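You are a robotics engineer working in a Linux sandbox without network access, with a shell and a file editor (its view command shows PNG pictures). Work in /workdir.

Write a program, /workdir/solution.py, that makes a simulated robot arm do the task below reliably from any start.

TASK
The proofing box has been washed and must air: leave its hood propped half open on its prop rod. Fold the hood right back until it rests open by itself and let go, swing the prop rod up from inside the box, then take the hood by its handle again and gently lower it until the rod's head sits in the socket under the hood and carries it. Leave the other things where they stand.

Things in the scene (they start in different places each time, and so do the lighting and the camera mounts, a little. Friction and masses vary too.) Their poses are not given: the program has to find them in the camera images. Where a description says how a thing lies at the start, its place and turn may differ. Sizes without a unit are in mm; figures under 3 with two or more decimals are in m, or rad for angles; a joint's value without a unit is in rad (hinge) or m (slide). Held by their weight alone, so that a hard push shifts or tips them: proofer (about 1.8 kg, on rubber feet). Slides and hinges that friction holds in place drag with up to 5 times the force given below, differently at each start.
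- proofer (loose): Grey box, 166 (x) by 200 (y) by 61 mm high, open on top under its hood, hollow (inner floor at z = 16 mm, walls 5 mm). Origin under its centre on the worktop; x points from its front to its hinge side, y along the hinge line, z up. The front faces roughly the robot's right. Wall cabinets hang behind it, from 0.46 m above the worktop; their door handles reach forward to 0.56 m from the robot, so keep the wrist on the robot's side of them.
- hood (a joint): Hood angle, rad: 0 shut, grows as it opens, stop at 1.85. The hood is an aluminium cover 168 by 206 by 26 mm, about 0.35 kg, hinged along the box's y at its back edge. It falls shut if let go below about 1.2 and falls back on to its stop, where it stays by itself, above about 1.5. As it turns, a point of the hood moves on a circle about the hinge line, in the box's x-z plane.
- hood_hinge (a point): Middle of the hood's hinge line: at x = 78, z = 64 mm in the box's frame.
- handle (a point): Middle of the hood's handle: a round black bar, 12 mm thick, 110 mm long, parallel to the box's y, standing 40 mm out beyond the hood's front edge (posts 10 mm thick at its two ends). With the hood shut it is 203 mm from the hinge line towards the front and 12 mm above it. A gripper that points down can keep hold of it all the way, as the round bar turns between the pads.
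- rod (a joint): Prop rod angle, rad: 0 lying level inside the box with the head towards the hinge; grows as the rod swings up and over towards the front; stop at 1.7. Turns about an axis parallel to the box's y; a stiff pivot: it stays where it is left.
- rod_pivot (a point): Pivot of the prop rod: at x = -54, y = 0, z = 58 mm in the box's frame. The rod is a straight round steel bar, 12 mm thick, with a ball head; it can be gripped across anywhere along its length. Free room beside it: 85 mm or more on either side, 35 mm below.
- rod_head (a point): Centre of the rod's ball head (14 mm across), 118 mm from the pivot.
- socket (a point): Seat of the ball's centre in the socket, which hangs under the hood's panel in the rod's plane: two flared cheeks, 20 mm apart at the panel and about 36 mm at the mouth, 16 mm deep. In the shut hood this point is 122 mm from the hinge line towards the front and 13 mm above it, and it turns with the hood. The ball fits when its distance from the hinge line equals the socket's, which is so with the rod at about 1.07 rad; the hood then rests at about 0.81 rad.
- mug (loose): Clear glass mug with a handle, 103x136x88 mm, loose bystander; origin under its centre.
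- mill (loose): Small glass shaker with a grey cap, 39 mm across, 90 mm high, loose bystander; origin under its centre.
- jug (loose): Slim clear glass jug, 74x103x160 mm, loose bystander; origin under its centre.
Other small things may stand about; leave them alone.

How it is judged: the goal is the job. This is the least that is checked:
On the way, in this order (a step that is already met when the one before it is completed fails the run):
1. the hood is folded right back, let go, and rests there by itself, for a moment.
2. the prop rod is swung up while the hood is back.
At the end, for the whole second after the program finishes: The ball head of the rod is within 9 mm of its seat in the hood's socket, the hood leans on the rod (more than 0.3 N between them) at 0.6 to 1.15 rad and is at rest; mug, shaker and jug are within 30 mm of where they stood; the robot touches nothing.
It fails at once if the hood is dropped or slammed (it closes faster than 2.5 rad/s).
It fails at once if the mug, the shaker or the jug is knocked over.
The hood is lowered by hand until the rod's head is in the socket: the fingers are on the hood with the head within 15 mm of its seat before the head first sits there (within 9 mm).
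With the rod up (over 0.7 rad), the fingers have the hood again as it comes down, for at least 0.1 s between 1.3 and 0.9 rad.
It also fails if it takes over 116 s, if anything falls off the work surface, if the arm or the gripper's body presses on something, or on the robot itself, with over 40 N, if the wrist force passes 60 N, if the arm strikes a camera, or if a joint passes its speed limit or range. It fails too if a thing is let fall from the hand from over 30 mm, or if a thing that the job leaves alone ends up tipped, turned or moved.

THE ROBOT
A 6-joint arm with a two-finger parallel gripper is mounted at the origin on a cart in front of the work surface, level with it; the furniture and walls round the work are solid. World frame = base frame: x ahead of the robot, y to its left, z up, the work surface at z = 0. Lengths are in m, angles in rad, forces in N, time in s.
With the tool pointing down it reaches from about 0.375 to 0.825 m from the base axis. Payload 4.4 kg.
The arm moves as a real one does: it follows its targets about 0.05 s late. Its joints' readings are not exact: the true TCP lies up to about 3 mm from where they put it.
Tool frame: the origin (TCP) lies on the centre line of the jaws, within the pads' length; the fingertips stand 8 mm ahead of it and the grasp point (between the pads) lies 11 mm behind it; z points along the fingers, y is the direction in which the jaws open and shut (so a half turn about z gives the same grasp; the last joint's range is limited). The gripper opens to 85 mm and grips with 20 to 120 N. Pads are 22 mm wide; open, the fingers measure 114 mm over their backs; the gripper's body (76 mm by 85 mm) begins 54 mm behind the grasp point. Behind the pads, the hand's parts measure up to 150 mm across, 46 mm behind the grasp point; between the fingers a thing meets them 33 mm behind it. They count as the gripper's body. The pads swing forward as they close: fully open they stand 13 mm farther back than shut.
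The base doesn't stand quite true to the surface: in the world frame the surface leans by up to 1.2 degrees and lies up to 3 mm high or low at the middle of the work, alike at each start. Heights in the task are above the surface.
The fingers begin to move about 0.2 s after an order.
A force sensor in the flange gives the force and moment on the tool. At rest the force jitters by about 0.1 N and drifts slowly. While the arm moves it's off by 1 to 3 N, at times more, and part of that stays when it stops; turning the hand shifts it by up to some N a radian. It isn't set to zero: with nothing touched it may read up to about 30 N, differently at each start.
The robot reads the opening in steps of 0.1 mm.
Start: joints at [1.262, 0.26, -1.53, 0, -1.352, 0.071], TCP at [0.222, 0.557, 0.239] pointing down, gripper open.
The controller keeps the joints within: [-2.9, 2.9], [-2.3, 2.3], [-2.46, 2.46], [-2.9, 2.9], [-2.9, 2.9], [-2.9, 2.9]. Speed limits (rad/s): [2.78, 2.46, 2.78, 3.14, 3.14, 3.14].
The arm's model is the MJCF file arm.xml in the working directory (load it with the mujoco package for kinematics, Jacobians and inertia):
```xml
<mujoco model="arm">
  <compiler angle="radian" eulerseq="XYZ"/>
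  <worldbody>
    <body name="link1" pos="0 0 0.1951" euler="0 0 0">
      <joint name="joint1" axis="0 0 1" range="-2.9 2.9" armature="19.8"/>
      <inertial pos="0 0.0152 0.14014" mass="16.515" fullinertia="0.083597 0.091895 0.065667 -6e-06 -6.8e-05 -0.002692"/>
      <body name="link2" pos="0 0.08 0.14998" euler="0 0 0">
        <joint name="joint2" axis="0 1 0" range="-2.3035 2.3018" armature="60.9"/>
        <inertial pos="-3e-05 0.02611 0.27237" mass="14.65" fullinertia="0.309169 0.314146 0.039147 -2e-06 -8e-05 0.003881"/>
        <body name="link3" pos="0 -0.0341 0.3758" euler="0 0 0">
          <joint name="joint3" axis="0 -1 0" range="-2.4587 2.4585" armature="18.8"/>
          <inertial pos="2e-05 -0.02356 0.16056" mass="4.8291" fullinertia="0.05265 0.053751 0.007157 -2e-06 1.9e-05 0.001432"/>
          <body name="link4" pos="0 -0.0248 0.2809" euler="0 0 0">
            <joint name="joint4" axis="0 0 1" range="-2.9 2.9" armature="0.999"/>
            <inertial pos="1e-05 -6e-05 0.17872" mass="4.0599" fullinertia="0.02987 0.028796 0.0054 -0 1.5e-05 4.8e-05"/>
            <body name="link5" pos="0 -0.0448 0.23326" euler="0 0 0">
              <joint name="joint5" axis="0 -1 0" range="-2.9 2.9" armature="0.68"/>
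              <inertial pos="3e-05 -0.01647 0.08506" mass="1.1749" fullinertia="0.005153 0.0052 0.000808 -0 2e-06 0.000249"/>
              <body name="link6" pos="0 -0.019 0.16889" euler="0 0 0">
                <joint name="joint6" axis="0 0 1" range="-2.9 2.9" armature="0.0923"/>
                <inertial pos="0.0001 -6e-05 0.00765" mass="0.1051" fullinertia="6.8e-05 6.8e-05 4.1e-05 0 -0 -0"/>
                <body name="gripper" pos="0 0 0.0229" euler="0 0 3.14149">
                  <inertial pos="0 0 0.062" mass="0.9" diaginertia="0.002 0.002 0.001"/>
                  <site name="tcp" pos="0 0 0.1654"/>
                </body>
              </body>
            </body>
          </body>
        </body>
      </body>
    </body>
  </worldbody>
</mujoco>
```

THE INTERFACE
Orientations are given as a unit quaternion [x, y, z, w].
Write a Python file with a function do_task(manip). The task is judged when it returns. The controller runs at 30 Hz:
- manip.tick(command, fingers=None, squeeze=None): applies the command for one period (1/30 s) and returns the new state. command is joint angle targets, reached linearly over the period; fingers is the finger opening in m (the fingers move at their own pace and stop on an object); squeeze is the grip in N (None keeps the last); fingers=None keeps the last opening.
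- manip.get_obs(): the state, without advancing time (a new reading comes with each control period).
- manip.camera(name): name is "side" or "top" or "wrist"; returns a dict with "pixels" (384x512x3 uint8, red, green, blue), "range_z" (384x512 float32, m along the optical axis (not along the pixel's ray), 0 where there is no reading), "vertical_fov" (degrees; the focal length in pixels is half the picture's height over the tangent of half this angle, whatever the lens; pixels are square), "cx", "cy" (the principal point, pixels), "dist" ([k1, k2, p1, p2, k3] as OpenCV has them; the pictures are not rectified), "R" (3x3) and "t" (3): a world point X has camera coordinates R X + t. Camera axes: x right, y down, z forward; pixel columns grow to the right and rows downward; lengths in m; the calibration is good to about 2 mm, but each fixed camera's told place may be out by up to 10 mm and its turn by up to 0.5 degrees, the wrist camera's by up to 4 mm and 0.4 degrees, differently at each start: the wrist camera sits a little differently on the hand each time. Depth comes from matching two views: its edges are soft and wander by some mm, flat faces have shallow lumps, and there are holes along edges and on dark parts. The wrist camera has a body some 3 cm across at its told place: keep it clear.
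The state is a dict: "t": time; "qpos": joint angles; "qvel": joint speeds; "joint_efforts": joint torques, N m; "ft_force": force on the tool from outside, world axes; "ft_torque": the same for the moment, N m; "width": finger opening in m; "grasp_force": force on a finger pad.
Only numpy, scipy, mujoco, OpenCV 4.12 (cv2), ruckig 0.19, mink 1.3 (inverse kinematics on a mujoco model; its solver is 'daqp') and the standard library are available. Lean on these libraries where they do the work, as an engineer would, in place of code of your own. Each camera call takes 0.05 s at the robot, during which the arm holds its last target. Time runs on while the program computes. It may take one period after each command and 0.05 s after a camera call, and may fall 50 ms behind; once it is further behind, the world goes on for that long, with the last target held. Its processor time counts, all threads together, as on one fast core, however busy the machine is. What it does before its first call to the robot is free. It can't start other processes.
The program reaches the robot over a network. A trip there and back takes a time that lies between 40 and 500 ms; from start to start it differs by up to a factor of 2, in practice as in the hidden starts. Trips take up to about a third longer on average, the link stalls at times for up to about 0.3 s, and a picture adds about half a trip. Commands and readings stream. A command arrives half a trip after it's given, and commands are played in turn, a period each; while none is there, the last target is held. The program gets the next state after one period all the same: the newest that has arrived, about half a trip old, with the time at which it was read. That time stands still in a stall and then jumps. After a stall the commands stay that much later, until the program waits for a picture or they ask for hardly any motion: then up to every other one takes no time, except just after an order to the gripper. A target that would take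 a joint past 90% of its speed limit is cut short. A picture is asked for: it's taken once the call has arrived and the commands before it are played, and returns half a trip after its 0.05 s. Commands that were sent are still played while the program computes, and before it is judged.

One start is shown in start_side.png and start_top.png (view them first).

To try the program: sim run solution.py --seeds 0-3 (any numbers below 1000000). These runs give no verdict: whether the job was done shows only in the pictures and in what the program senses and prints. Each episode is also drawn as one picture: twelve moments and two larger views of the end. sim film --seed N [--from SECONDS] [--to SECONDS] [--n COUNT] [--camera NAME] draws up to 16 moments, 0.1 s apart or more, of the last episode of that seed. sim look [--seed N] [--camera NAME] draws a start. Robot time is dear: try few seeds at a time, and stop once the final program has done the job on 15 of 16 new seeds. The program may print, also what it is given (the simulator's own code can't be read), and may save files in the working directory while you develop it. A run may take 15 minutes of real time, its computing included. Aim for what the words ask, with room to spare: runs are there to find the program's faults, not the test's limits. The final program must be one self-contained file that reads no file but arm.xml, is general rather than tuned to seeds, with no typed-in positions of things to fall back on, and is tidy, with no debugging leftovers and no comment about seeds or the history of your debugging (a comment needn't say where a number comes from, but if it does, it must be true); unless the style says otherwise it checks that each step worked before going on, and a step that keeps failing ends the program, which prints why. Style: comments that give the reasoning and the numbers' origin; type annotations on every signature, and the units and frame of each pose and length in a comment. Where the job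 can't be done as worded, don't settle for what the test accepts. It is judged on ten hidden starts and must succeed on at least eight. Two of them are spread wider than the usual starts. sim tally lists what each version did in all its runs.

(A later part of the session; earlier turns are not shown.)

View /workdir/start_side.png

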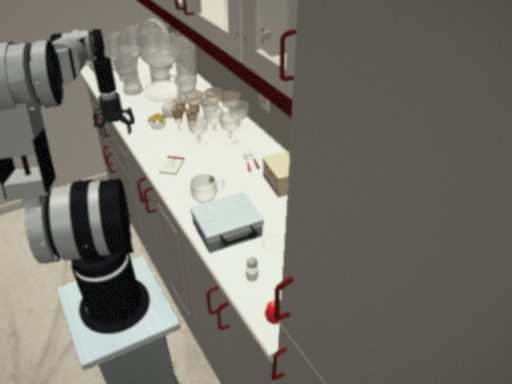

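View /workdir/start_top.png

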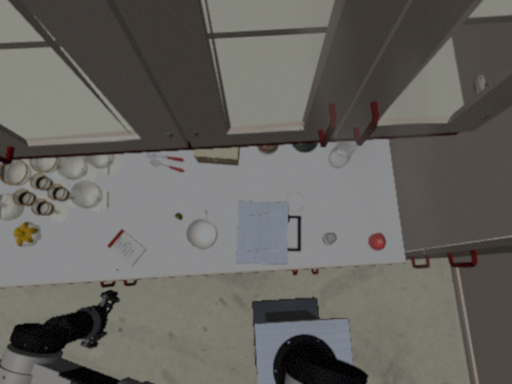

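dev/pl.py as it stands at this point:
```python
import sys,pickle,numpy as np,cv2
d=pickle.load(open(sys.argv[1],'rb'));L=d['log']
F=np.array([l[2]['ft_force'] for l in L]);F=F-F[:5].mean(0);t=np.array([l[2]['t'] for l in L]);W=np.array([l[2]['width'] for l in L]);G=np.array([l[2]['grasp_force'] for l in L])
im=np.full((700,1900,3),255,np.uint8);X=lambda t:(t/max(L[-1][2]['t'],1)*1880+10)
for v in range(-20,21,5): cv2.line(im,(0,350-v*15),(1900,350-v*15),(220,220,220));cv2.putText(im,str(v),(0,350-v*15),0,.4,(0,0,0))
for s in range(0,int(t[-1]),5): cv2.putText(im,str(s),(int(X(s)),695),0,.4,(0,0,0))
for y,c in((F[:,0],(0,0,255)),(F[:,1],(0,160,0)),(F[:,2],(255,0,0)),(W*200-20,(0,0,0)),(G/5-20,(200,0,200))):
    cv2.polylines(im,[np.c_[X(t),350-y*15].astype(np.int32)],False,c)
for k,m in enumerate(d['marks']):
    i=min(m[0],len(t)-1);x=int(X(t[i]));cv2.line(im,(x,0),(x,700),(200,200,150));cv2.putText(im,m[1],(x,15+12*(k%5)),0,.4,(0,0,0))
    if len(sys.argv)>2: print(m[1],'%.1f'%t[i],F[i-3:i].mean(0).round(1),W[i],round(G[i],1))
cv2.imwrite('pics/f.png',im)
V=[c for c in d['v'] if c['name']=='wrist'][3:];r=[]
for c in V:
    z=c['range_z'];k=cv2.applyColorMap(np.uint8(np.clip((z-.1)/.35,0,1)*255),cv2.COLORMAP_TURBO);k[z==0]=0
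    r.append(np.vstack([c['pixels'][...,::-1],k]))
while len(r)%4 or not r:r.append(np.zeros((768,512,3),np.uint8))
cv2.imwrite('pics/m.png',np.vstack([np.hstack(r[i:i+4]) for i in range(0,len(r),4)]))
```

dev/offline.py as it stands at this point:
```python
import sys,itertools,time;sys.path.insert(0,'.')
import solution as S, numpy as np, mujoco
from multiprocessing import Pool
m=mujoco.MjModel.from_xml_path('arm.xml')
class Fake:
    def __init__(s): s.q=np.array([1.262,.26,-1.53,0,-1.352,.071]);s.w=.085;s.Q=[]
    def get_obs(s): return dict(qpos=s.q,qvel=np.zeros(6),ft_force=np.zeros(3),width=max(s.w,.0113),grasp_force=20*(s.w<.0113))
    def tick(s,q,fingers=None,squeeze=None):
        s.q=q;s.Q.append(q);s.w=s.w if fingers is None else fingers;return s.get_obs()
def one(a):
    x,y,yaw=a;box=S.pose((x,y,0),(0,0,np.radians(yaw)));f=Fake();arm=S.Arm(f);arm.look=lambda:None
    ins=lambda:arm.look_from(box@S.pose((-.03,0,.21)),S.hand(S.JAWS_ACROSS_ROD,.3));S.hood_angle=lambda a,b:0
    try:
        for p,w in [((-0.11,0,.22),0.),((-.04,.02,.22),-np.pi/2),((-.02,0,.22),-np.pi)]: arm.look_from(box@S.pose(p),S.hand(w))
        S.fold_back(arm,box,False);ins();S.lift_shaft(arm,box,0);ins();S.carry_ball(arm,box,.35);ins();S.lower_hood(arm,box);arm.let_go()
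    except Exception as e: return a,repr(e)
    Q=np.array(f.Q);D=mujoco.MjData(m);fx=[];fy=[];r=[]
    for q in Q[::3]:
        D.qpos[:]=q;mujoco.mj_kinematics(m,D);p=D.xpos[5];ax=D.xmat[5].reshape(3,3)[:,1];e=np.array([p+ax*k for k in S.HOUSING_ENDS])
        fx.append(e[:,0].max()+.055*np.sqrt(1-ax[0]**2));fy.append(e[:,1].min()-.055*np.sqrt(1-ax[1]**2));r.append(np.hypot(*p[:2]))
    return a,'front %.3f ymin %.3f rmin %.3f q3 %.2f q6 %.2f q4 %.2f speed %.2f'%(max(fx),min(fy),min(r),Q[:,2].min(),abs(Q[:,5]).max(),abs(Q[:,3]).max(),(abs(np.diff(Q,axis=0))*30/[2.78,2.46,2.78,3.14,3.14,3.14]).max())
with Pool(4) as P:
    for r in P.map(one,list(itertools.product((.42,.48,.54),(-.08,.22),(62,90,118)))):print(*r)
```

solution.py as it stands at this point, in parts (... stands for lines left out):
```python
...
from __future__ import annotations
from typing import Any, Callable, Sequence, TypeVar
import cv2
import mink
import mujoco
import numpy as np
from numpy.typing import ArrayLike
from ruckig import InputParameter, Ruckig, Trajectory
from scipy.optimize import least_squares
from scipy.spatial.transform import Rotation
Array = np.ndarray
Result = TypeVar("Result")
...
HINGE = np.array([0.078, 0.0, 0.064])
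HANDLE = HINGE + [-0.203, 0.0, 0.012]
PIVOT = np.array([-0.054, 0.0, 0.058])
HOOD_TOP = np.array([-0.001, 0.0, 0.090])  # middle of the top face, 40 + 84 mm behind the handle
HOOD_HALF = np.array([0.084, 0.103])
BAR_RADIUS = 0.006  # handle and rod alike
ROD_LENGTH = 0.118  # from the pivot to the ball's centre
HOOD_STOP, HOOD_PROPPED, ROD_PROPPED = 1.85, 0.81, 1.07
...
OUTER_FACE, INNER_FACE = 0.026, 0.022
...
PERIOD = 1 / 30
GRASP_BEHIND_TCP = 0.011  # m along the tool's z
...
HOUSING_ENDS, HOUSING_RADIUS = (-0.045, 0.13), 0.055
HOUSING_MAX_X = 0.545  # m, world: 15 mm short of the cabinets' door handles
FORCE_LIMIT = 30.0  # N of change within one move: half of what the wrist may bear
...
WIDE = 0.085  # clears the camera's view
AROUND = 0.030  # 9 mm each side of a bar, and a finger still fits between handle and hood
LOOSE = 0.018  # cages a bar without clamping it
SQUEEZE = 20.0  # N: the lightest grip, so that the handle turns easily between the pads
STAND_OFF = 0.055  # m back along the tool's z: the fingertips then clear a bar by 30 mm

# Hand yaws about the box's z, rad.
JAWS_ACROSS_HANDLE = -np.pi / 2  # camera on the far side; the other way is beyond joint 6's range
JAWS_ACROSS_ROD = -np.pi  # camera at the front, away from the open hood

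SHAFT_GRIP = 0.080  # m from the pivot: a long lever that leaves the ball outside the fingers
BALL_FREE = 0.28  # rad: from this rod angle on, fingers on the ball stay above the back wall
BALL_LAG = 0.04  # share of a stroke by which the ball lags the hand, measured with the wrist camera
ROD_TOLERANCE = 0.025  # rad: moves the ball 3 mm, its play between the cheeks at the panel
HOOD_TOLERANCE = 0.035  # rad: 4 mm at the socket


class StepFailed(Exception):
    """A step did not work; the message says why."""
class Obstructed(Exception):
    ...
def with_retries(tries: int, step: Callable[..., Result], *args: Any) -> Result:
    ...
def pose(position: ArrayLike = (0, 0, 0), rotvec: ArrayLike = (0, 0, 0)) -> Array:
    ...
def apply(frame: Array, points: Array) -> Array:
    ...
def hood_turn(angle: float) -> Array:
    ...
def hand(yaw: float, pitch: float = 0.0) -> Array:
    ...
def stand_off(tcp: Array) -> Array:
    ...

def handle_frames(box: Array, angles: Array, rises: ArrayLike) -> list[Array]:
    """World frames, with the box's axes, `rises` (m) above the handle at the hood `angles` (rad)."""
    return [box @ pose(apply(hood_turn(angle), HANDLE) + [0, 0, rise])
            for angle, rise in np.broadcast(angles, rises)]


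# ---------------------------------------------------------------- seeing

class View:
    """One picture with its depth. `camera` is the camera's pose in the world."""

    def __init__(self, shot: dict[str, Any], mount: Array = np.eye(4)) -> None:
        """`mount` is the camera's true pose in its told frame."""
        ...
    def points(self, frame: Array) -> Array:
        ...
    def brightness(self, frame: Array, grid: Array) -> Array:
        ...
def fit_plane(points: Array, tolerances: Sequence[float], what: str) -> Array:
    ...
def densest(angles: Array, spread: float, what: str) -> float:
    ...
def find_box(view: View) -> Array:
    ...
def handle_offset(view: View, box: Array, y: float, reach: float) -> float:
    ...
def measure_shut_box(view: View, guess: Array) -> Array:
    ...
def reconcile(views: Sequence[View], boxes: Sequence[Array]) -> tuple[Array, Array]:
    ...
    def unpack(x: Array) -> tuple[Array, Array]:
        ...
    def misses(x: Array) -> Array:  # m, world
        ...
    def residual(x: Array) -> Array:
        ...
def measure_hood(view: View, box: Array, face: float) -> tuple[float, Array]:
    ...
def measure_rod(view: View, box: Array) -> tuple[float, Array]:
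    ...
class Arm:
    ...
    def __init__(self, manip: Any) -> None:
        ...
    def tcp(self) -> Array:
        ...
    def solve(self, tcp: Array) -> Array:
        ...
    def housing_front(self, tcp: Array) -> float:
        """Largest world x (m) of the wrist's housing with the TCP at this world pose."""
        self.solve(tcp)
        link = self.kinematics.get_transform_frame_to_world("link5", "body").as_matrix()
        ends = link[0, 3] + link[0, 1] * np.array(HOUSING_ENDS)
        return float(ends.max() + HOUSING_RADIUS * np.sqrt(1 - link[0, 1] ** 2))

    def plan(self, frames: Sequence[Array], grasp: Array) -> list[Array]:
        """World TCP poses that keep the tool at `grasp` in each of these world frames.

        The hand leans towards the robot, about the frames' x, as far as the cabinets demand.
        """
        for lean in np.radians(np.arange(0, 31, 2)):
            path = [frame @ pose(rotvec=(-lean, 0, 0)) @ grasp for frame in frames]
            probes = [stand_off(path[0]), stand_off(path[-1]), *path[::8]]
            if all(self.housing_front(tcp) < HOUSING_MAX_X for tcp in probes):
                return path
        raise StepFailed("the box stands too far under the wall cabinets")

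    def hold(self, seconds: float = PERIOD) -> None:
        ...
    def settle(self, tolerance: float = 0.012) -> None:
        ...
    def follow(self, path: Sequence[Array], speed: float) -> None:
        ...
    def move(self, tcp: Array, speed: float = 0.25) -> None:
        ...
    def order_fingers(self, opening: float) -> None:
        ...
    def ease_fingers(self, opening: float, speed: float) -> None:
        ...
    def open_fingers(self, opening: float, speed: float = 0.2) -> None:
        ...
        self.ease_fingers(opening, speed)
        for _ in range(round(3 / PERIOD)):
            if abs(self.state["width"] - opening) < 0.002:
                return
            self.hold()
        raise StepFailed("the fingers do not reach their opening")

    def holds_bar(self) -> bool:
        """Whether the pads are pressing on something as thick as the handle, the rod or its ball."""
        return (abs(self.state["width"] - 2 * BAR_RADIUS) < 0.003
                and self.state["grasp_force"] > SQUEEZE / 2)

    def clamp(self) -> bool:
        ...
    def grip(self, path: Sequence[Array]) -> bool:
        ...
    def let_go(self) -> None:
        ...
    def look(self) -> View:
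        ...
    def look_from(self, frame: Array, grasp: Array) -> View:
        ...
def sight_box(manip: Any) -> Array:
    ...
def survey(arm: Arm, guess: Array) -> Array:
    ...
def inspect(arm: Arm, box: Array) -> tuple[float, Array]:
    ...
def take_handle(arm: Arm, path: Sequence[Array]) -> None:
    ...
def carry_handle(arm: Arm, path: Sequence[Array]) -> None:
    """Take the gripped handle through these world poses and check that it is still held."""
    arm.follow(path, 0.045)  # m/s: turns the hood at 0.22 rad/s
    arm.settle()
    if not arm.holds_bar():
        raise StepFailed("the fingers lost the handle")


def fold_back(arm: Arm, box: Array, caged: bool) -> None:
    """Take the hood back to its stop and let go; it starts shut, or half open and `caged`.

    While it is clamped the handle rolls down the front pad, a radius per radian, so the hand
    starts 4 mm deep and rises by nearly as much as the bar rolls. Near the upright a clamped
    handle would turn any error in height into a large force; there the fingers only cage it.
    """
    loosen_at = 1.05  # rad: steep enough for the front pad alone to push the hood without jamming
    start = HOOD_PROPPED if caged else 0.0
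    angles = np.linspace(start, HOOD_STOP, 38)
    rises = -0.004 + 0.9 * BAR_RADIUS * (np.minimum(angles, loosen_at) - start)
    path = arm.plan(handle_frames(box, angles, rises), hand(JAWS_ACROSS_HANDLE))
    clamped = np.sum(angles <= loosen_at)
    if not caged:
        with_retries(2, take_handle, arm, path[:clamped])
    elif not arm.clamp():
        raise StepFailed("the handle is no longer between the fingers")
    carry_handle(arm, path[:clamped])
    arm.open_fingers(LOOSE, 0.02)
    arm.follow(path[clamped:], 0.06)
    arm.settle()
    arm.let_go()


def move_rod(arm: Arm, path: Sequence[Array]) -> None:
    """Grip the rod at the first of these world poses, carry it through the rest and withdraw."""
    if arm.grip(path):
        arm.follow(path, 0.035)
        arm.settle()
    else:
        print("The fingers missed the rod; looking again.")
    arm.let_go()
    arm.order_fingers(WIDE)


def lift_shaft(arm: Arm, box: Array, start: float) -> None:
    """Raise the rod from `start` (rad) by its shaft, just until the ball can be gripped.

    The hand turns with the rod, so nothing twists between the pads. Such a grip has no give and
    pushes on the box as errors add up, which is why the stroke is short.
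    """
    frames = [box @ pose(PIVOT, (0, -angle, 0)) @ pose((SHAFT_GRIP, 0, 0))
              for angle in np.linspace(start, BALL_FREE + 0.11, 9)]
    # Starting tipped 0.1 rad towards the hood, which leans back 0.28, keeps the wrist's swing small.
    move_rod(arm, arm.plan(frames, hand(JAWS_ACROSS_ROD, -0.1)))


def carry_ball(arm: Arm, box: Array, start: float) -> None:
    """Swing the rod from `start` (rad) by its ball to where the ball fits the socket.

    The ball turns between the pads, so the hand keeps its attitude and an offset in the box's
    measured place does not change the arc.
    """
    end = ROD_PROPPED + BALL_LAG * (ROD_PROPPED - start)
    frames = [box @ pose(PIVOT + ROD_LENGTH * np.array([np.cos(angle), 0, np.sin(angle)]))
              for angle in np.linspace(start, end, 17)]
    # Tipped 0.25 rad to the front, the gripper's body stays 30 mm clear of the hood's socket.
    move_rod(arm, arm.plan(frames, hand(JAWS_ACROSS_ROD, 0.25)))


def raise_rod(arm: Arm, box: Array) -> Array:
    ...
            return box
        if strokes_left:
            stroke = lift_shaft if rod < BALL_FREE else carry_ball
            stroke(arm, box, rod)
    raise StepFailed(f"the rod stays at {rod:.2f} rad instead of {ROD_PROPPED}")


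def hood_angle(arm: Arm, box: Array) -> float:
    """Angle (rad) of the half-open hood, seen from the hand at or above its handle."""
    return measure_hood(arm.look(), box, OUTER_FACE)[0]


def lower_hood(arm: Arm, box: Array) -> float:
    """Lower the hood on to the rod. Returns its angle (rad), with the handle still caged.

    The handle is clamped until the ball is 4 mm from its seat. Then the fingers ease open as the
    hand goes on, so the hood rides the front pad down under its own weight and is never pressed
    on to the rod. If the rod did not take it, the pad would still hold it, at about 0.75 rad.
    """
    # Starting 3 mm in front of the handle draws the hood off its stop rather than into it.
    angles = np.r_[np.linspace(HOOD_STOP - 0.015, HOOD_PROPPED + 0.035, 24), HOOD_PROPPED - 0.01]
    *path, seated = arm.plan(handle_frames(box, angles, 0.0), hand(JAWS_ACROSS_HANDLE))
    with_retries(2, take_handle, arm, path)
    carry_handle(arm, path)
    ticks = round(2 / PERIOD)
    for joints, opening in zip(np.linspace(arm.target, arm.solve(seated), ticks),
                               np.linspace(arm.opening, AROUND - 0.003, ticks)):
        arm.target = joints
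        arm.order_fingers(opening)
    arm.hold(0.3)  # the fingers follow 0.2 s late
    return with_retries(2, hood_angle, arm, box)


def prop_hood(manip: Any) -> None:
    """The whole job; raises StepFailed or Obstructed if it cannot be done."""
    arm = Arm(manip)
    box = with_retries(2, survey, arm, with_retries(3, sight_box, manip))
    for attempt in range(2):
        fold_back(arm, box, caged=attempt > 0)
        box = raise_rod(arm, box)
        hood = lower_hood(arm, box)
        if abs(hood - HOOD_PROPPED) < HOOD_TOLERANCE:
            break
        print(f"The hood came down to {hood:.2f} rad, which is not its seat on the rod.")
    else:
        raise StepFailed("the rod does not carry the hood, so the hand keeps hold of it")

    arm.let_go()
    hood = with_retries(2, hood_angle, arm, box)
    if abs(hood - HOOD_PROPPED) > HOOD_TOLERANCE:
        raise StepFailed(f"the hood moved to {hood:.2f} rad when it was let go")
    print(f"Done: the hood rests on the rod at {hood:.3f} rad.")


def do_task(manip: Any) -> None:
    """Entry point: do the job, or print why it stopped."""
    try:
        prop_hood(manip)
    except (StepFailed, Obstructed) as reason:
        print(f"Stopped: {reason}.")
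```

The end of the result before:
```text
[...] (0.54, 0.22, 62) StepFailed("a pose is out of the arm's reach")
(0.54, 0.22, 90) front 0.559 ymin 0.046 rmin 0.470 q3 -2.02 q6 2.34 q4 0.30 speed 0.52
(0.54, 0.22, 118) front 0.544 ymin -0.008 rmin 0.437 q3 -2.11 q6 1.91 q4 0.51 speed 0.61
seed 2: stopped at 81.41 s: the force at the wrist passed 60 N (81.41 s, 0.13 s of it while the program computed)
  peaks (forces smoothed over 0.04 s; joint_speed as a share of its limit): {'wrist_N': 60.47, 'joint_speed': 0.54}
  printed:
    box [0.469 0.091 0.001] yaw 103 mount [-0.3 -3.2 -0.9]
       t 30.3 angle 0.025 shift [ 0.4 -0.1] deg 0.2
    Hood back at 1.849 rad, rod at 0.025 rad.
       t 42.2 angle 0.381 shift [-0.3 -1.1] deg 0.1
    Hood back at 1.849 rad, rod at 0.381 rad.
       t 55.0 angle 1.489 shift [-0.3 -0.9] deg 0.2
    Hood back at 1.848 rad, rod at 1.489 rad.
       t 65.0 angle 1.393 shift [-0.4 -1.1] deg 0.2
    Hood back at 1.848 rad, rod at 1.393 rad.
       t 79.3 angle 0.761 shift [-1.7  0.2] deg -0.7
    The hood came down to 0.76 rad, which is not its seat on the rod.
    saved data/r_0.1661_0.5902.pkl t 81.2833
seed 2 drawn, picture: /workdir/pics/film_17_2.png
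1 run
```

```bash
cd /workdir; python - <<'E'
s=open('solution.py').read()
def R(a,b):
    global s
    assert s.count(a)==1,(a,s.count(a)); s=s.replace(a,b)
R('''    def holds_bar(''','''    def creep(self, tcp: Array, opening: float) -> None:
        """Go the few mm to a world pose and to a finger opening (m) together, over 2 s."""
        ticks = round(2 / PERIOD)
        for joints, width in zip(np.linspace(self.target, self.solve(tcp), ticks),
                                 np.linspace(self.opening, opening, ticks)):
            self.target = joints
            self.order_fingers(width)
        self.hold(0.3)  # the fingers follow 0.2 s late

    def holds_bar(''')
a=s.index("    ticks = round(2 / PERIOD)\n    for joints, opening");b=s.index("    return with_retries(2, hood_angle")
s=s[:a]+"    arm.creep(seated, AROUND - 0.003)\n"+s[b:]
a=s.index("def fold_back");b=s.index("def move_rod")
s=s[:a]+'''def fold_back(arm: Arm, box: Array, caged_at: float | None) -> None:
    """Take the hood back to its stop and let go.

    The hood starts shut or, after a failed lowering, between the fingers at `caged_at` (rad).
    While it is clamped the handle rolls down the front pad, a radius per radian, so the hand
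    rises by nearly as much as the bar rolls. Near the upright a clamped handle would turn any
    error in height into a large force; there the fingers only cage it.
    """
    loosen_at = 1.05  # rad: steep enough for the front pad alone to push the hood without jamming
    start, depth = (0.0, 0.004) if caged_at is None else (caged_at, 0.0)  # 4 mm more pad to roll on
    angles = np.linspace(start, HOOD_STOP, 38)
    rises = 0.9 * BAR_RADIUS * (np.minimum(angles, loosen_at) - start) - depth
    path = arm.plan(handle_frames(box, angles, rises), hand(JAWS_ACROSS_HANDLE))
    clamped = max(np.sum(angles <= loosen_at), 1)
    if caged_at is None:
        with_retries(2, take_handle, arm, path[:clamped])
    else:
        arm.creep(path[0], 2 * BAR_RADIUS + 0.002)  # centre the hand on the bar, not the reverse
        if not arm.clamp():
            raise StepFailed("the handle is no longer between the fingers")
    carry_handle(arm, path[:clamped])
    arm.open_fingers(LOOSE, 0.02)
    arm.follow(path[clamped:], 0.06)
    arm.settle()
    arm.let_go()


'''+s[b:]
R('''    for attempt in range(2):
        fold_back(arm, box, caged=attempt > 0)
''','''    hood = None
    for _ in range(2):
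        fold_back(arm, box, caged_at=hood)
''')
open('solution.py','w').write(s)
E
cat solution.py dev/wrap.txt > dev/run.py
cp dev/run.py dev/rec.py; cat >> dev/rec.py <<'E'
_rr=raise_rod; _n=[]
def raise_rod(arm, box):
    global ROD_PROPPED, ROD_TOLERANCE
    ROD_PROPPED, ROD_TOLERANCE = (1.07, .025) if _n else (1.36, .12)
    _n.append(1)
    return _rr(arm, box)
E
sim run dev/rec.py --seeds 2; python dev/pl.py data/r_0.1661_0.5902.pkl;  sim run dev/run.py --seeds 6-9
```

View /workdir/pics/f.png

```text
seed 2: stopped at 116.01 s: out of time (116.01 s, 0.13 s of it while the program computed)
  peaks (forces smoothed over 0.04 s; joint_speed as a share of its limit): {'wrist_N': 38.58, 'joint_speed': 0.54}
  printed:
    box [0.469 0.091 0.001] yaw 103 mount [-0.3 -3.2 -0.9]
       t 30.3 angle 0.025 shift [ 0.4 -0.1] deg 0.2
    Hood back at 1.849 rad, rod at 0.025 rad.
       t 42.2 angle 0.381 shift [-0.3 -1.1] deg 0.1
    Hood back at 1.849 rad, rod at 0.381 rad.
       t 55.3 angle 1.447 shift [-0.3 -1.1] deg 0.2
    Hood back at 1.848 rad, rod at 1.447 rad.
       t 69.5 angle 0.759 shift [-1.2 -0.2] deg -0.5
    The hood came down to 0.76 rad, which is not its seat on the rod.
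       t 83.6 angle 1.462 shift [-1.4 -1.3] deg -0.6
    Hood back at 1.848 rad, rod at 1.462 rad.
       t 94.8 angle 1.013 shift [-1.4 -1.5] deg -0.6
    Hood back at 1.848 rad, rod at 1.013 rad.
       t 104.1 angle 1.075 shift [-1.4 -1.3] deg -0.6
    Hood back at 1.848 rad, rod at 1.075 rad.
    saved data/r_0.1661_0.5902.pkl t 115.8917
seed 2 drawn, picture: /workdir/pics/film_18_2.png
1 run
seed 6: ran (78.83 s, 0.11 s of it while the program computed)
  peaks (forces smoothed over 0.04 s; joint_speed as a share of its limit): {'wrist_N': 18.61, 'joint_speed': 0.53}
  printed:
    box [0.445 0.033 0.003] yaw 104 mount [-0.9 -0.4 -0.2]
       t 33.6 angle 0.037 shift [-0.6  0.5] deg -0.0
    Hood back at 1.848 rad, rod at 0.037 rad.
       t 46.3 angle 0.393 shift [ 0.2 -0.1] deg 0.0
    Hood back at 1.849 rad, rod at 0.393 rad.
       t 59.3 angle 1.071 shift [0.1 0.3] deg 0.1
    Hood back at 1.850 rad, rod at 1.071 rad.
       t 74.0 angle 0.805 shift [-3.6 -1.8] deg 1.7
       t 76.8 angle 0.806 shift [-3.3 -1.9] deg 1.8
    Done: the hood rests on the rod at 0.806 rad.
    saved data/r_0.1223_0.5855.pkl t 76.8167
seed 7: ran (80.76 s, 0.1 s of it while the program computed)
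  peaks (forces smoothed over 0.04 s; joint_speed as a share of its limit): {'wrist_N': 11.78, 'joint_speed': 0.54}
  printed:
    box [0.476 0.266 0.003] yaw 104 mount [ 1.5 -0.6  0.8]
       t 29.1 angle 0.013 shift [ 0.1 -0.1] deg 0.3
    Hood back at 1.846 rad, rod at 0.013 rad.
       t 41.1 angle 0.374 shift [-0.6 -0.7] deg 0.2
    Hood back at 1.847 rad, rod at 0.374 rad.
       t 52.8 angle 1.098 shift [-0.6 -0.4] deg 0.3
    Hood back at 1.847 rad, rod at 1.098 rad.
       t 62.4 angle 1.067 shift [-0.6 -0.4] deg 0.3
    Hood back at 1.847 rad, rod at 1.067 rad.
       t 76.6 angle 0.809 shift [-1.6  0.2] deg -0.1
       t 79.0 angle 0.809 shift [-1.4  0.1] deg -0.1
    Done: the hood rests on the rod at 0.809 rad.
    saved data/r_0.1289_0.5824.pkl t 79.0167
seed 8: ran (73.84 s, 0.14 s of it while the program computed)
  peaks (forces smoothed over 0.04 s; joint_speed as a share of its limit): {'wrist_N': 14.59, 'joint_speed': 0.54}
  printed:
    box [0.44  0.208 0.003] yaw 104 mount [ 1.7 -1.3 -0.5]
       t 30.6 angle 0.033 shift [ 0.7 -0. ] deg 0.2
    Hood back at 1.847 rad, rod at 0.033 rad.
       t 43.0 angle 0.329 shift [-2.   3.2] deg 0.4
    Hood back at 1.846 rad, rod at 0.329 rad.
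       t 55.0 angle 1.083 shift [-2.   3.4] deg 0.4
    Hood back at 1.846 rad, rod at 1.083 rad.
       t 69.6 angle 0.805 shift [-4.4  4.3] deg -0.3
       t 72.0 angle 0.805 shift [-4.1  4.3] deg -0.3
    Done: the hood rests on the rod at 0.805 rad.
    saved data/r_0.1904_0.5848.pkl t 72.0
seed 9: ran (83.08 s, 0.06 s of it while the program computed)
  peaks (forces smoothed over 0.04 s; joint_speed as a share of its limit): {'wrist_N': 15.41, 'joint_speed': 0.54}
  printed:
    box [0.503 0.169 0.001] yaw 94 mount [-1.3 -1.3  1. ]
       t 29.8 angle 0.031 shift [-0.2  0. ] deg 0.6
    Hood back at 1.849 rad, rod at 0.031 rad.
       t 42.5 angle 0.364 shift [-0.6 -0.5] deg 0.6
    Hood back at 1.848 rad, rod at 0.364 rad.
       t 54.3 angle 1.122 shift [-0.6 -0.3] deg 0.6
    Hood back at 1.847 rad, rod at 1.122 rad.
       t 64.3 angle 1.066 shift [-0.6 -0.4] deg 0.6
    Hood back at 1.847 rad, rod at 1.066 rad.
       t 78.8 angle 0.807 shift [-0.9 -0.2] deg 0.5
       t 81.3 angle 0.808 shift [-0.8 -0.3] deg 0.5
    Done: the hood rests on the rod at 0.808 rad.
    saved data/r_0.1172_0.6118.pkl t 81.2917
seed 6 drawn, picture: /workdir/pics/film_22_6.png
seed 7 drawn, picture: /workdir/pics/film_22_7.png
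seed 8 drawn, picture: /workdir/pics/film_22_8.png
seed 9 drawn, picture: /workdir/pics/film_22_9.png
4 run
```

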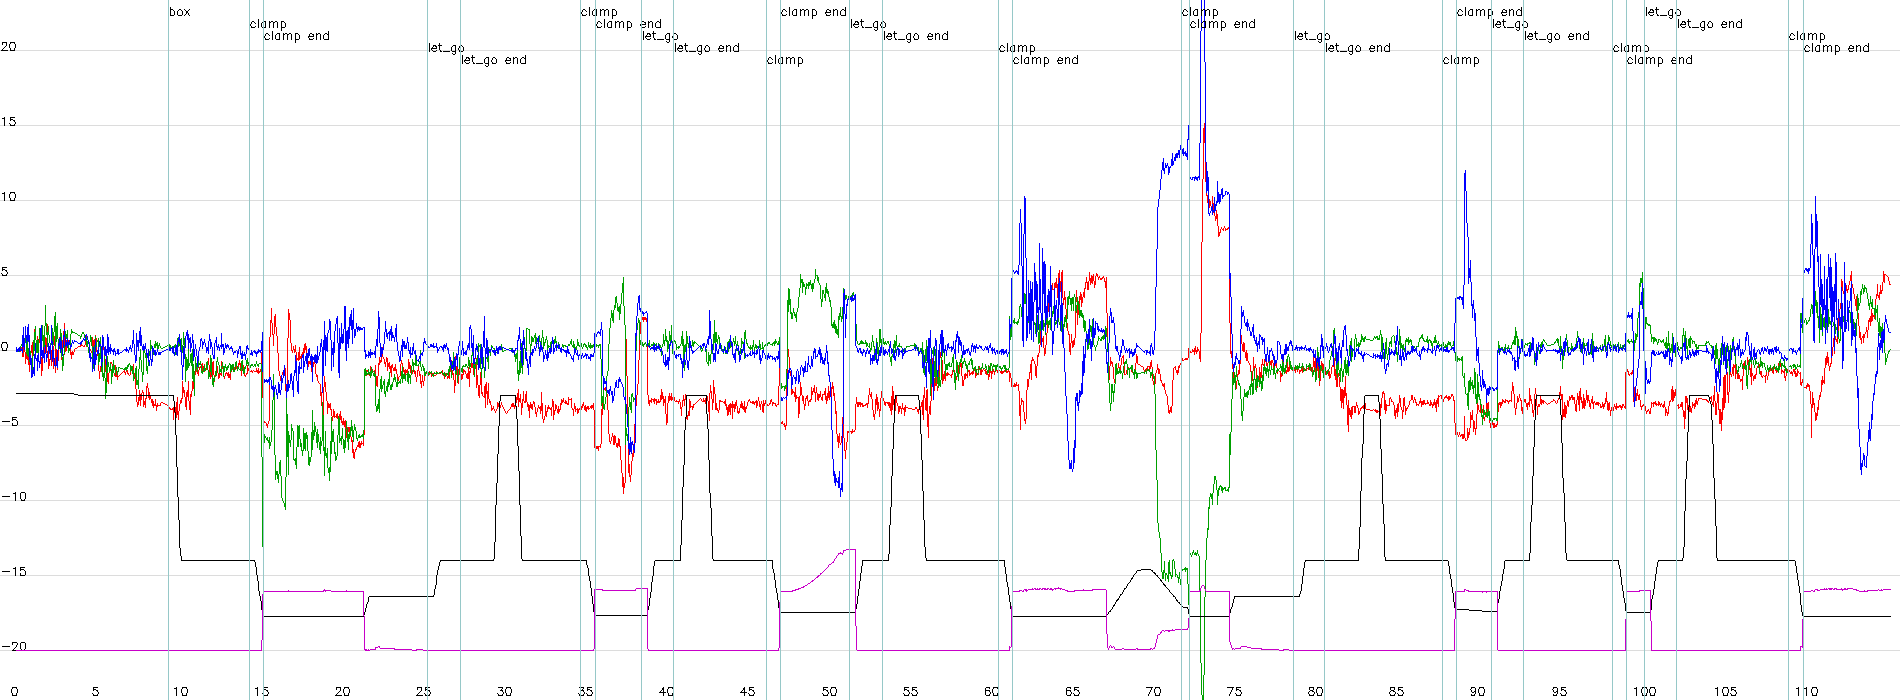

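```bash
cd /workdir; python - <<'E'
s=open('solution.py').read()
def R(a,b):
    global s
    assert s.count(a)==1,(a,s.count(a)); s=s.replace(a,b)
a=s.index("def fold_back");b=s.index("def move_rod")
s=s[:a]+'''def fold_back(arm: Arm, box: Array) -> None:
    """Take the shut hood back to its stop and let go.

    While it is clamped the handle rolls down the front pad, a radius per radian, so the hand
    starts 4 mm deep and rises by nearly as much as the bar rolls. Near the upright a clamped
    handle would turn any error in height into a large force; there the fingers only cage it.
    """
    loosen_at = 1.05  # rad: steep enough for the front pad alone to push the hood without jamming
    angles = np.linspace(0, HOOD_STOP, 38)
    rises = 0.9 * BAR_RADIUS * np.minimum(angles, loosen_at) - 0.004
    path = arm.plan(handle_frames(box, angles, rises), hand(JAWS_ACROSS_HANDLE))
    clamped = np.sum(angles <= loosen_at)
    with_retries(2, take_handle, arm, path[:clamped])
    carry_handle(arm, path[:clamped])
    arm.open_fingers(LOOSE, 0.02)
    arm.follow(path[clamped:], 0.06)
    arm.settle()
    arm.let_go()


'''+s[b:]
R('''    def plan(self, frames: Sequence[Array], grasp: Array) -> list[Array]:
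        """World TCP poses that keep the tool at `grasp` in each of these world frames.
''','''    def plan(self, frames: Sequence[Array], grasps: ArrayLike) -> list[Array]:
        """World TCP poses with the tool at `grasps` (one pose, or one each) in these world frames.
''')
R("path = [frame @ pose(rotvec=(-lean, 0, 0)) @ grasp for frame in frames]","path = list(np.array(frames) @ pose(rotvec=(-lean, 0, 0)) @ np.array(grasps))")
R('''# ---------------------------------------------------------------- seeing''','''def rod_frames(box: Array, angles: Array, distance: float) -> list[Array]:
    """World frames on the rod, x along it, `distance` (m) from its pivot at these `angles` (rad)."""
    return [box @ pose(PIVOT, (0, -angle, 0)) @ pose((distance, 0, 0)) for angle in angles]


# ---------------------------------------------------------------- seeing''')
R('''    frames = [box @ pose(PIVOT, (0, -angle, 0)) @ pose((SHAFT_GRIP, 0, 0))
              for angle in np.linspace(start, BALL_FREE + 0.11, 9)]
''','''    frames = rod_frames(box, np.linspace(start, BALL_FREE + 0.11, 9), SHAFT_GRIP)
''')
a=s.index("    The ball turns between the pads, so");b=s.index("def raise_rod")
s=s[:a]+'''    The ball spins between the pads, so the hand need not turn and an offset in the box's measured
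    place hardly changes the arc. Any lean is taken about the rod, which keeps the shaft from
    wedging between the pads.
    """
    angles = np.linspace(start, ROD_PROPPED + BALL_LAG * (ROD_PROPPED - start), 17)
    # Tipped 0.25 rad to the front, the gripper's body stays 30 mm clear of the hood's socket.
    grasps = [hand(JAWS_ACROSS_ROD, 0.25 - angle) for angle in angles]
    move_rod(arm, arm.plan(rod_frames(box, angles, ROD_LENGTH), grasps))


'''+s[b:]
R("BALL_LAG = 0.04 ","BALL_LAG = 0.035 ")
a=s.index("    hood = None\n");b=s.index("def do_task")
s=s[:a]+'''    fold_back(arm, box)
    box = raise_rod(arm, box)
    lower_hood(arm, box)
    # Checked while the front pad can still catch the hood. A second lowering would not fit in the
    # time allowed, so on failure the hand stays under the handle.
    with_retries(2, check_propped, arm, box)
    arm.let_go()
    hood = with_retries(2, check_propped, arm, box)
    print(f"Done: the hood rests on the rod at {hood:.3f} rad.")


'''+s[b:]
R('''def hood_angle(arm: Arm, box: Array) -> float:
    """Angle (rad) of the half-open hood, seen from the hand at or above its handle."""
    return measure_hood(arm.look(), box, OUTER_FACE)[0]


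''','')
R('''def lower_hood(arm: Arm, box: Array) -> float:
    """Lower the hood on to the rod. Returns its angle (rad), with the handle still caged.''','''def lower_hood(arm: Arm, box: Array) -> None:
    """Lower the hood on to the rod, ending with the fingers loose round the handle.''')
R('''    return with_retries(2, hood_angle, arm, box)
''','''

def check_propped(arm: Arm, box: Array) -> float:
    """From at or above the handle, check the hood's angle (rad) against its seat, and return it."""
    hood, _ = measure_hood(arm.look(), box, OUTER_FACE)
    if abs(hood - HOOD_PROPPED) > HOOD_TOLERANCE:
        raise StepFailed(f"the hood is at {hood:.2f} rad, not seated on the rod at {HOOD_PROPPED}")
    return hood
''')
open('solution.py','w').write(s)
o=open('dev/offline.py').read().replace("box,False)","box)").replace("(.42,.48,.54),(-.08,.22),(62,90,118)","(.42,.47,.52),(-.06,.34),(66,90,114)")
open('dev/offline.py','w').write(o)
E
OMP_NUM_THREADS=1 python dev/offline.py; cat solution.py dev/wrap.txt > dev/run.py;  sim run dev/run.py --seeds 9-11
```

```text
(0.42, -0.06, 66) front 0.539 ymin -0.232 rmin 0.332 q3 -2.25 q6 2.14 q4 0.35 speed 0.54
(0.42, -0.06, 90) front 0.531 ymin -0.242 rmin 0.359 q3 -2.22 q6 1.86 q4 0.32 speed 0.53
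(0.42, -0.06, 114) front 0.544 ymin -0.250 rmin 0.325 q3 -2.34 q6 2.28 q4 0.32 speed 0.56
(0.42, 0.34, 66) front 0.535 ymin 0.167 rmin 0.426 q3 -2.16 q6 2.81 q4 0.19 speed 0.49
(0.42, 0.34, 90) front 0.501 ymin 0.158 rmin 0.469 q3 -2.06 q6 2.45 q4 0.31 speed 0.51
(0.42, 0.34, 114) front 0.535 ymin 0.170 rmin 0.511 q3 -1.92 q6 2.08 q4 0.34 speed 0.52
(0.47, -0.06, 66) front 0.545 ymin -0.231 rmin 0.364 q3 -2.24 q6 2.16 q4 0.35 speed 0.54
(0.47, -0.06, 90) front 0.545 ymin -0.243 rmin 0.375 q3 -2.19 q6 1.85 q4 0.37 speed 0.54
(0.47, -0.06, 114) front 0.545 ymin -0.285 rmin 0.284 q3 -2.34 q6 2.39 q4 0.48 speed 0.72
(0.47, 0.34, 66) front 0.541 ymin 0.169 rmin 0.441 q3 -2.14 q6 2.79 q4 0.19 speed 0.49
(0.47, 0.34, 90) front 0.552 ymin 0.159 rmin 0.512 q3 -1.93 q6 2.39 q4 0.31 speed 0.51
(0.47, 0.34, 114) front 0.544 ymin 0.152 rmin 0.511 q3 -1.93 q6 2.06 q4 0.34 speed 0.53
(0.52, -0.06, 66) front 0.553 ymin -0.215 rmin 0.382 q3 -2.26 q6 2.33 q4 0.33 speed 0.54
(0.52, -0.06, 90) front 0.544 ymin -0.245 rmin 0.376 q3 -2.23 q6 1.87 q4 0.47 speed 0.57
(0.52, -0.06, 114) StepFailed('the box stands too far under the wall cabinets')
(0.52, 0.34, 66) StepFailed("a pose is out of the arm's reach")
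(0.52, 0.34, 90) front 0.557 ymin 0.160 rmin 0.518 q3 -1.90 q6 2.43 q4 0.26 speed 0.51
(0.52, 0.34, 114) front 0.546 ymin 0.130 rmin 0.482 q3 -1.97 q6 2.14 q4 0.37 speed 0.54
seed 9: ran (74.33 s, 0.12 s of it while the program computed)
  peaks (forces smoothed over 0.04 s; joint_speed as a share of its limit): {'wrist_N': 15.42, 'joint_speed': 0.54}
  printed:
    box [0.503 0.169 0.001] yaw 94 mount [-1.3 -1.3  1. ]
       t 29.8 angle 0.031 shift [ 0.  -0.8] deg 0.5
    Hood back at 1.849 rad, rod at 0.031 rad.
       t 42.5 angle 0.366 shift [-0.6 -1.2] deg 0.4
    Hood back at 1.848 rad, rod at 0.366 rad.
       t 54.4 angle 1.071 shift [-0.6 -1.1] deg 0.5
    Hood back at 1.848 rad, rod at 1.071 rad.
       t 70.0 angle 0.807 shift [-1.2 -0.8] deg 0.2
       t 72.5 angle 0.807 shift [-1.  -0.8] deg 0.3
    Done: the hood rests on the rod at 0.807 rad.
    saved data/r_0.1172_0.6118.pkl t 72.4917
seed 10: ran (72.92 s, 0.1 s of it while the program computed)
  peaks (forces smoothed over 0.04 s; joint_speed as a share of its limit): {'wrist_N': 19.8, 'joint_speed': 0.54}
  printed:
    box [ 0.455  0.004 -0.002] yaw 84 mount [ 2.4 -2.7 -0.9]
       t 30.6 angle 0.021 shift [ 1.1 -0. ] deg -0.0
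    Hood back at 1.846 rad, rod at 0.021 rad.
       t 42.5 angle 0.411 shift [1. 0.] deg -0.0
    Hood back at 1.848 rad, rod at 0.411 rad.
       t 54.3 angle 1.072 shift [1.  0.1] deg -0.0
    Hood back at 1.848 rad, rod at 1.072 rad.
       t 68.8 angle 0.805 shift [-1.9  1. ] deg -0.7
       t 71.2 angle 0.805 shift [-1.5  1. ] deg -0.7
    Done: the hood rests on the rod at 0.805 rad.
    saved data/r_0.1448_0.5875.pkl t 71.1583
seed 11: ran (73.66 s, 0.05 s of it while the program computed)
  peaks (forces smoothed over 0.04 s; joint_speed as a share of its limit): {'wrist_N': 21.2, 'joint_speed': 0.54}
  printed:
    box [ 0.48   0.038 -0.002] yaw 88 mount [-0.2 -3.5 -1.2]
       t 31.5 angle 0.005 shift [ 1.8 -0.1] deg 0.2
    Hood back at 1.829 rad, rod at 0.005 rad.
       t 44.0 angle 0.399 shift [ 0.9 -2. ] deg 0.0
    Hood back at 1.829 rad, rod at 0.399 rad.
       t 56.5 angle 1.070 shift [ 0.9 -1.7] deg 0.1
    Hood back at 1.829 rad, rod at 1.070 rad.
       t 71.2 angle 0.856 shift [-2.  -0.4] deg -1.0
    Trying again: the hood is at 0.86 rad, not seated on the rod at 0.81.
       t 71.8 angle 0.856 shift [-2.  -0.4] deg -0.9
    Stopped: the hood is at 0.86 rad, not seated on the rod at 0.81.
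    saved data/r_0.1390_0.6030.pkl t 71.7583
seed 9 drawn, picture: /workdir/pics/film_25_9.png
seed 10 drawn, picture: /workdir/pics/film_25_10.png
seed 11 drawn, picture: /workdir/pics/film_25_11.png
3 run
```

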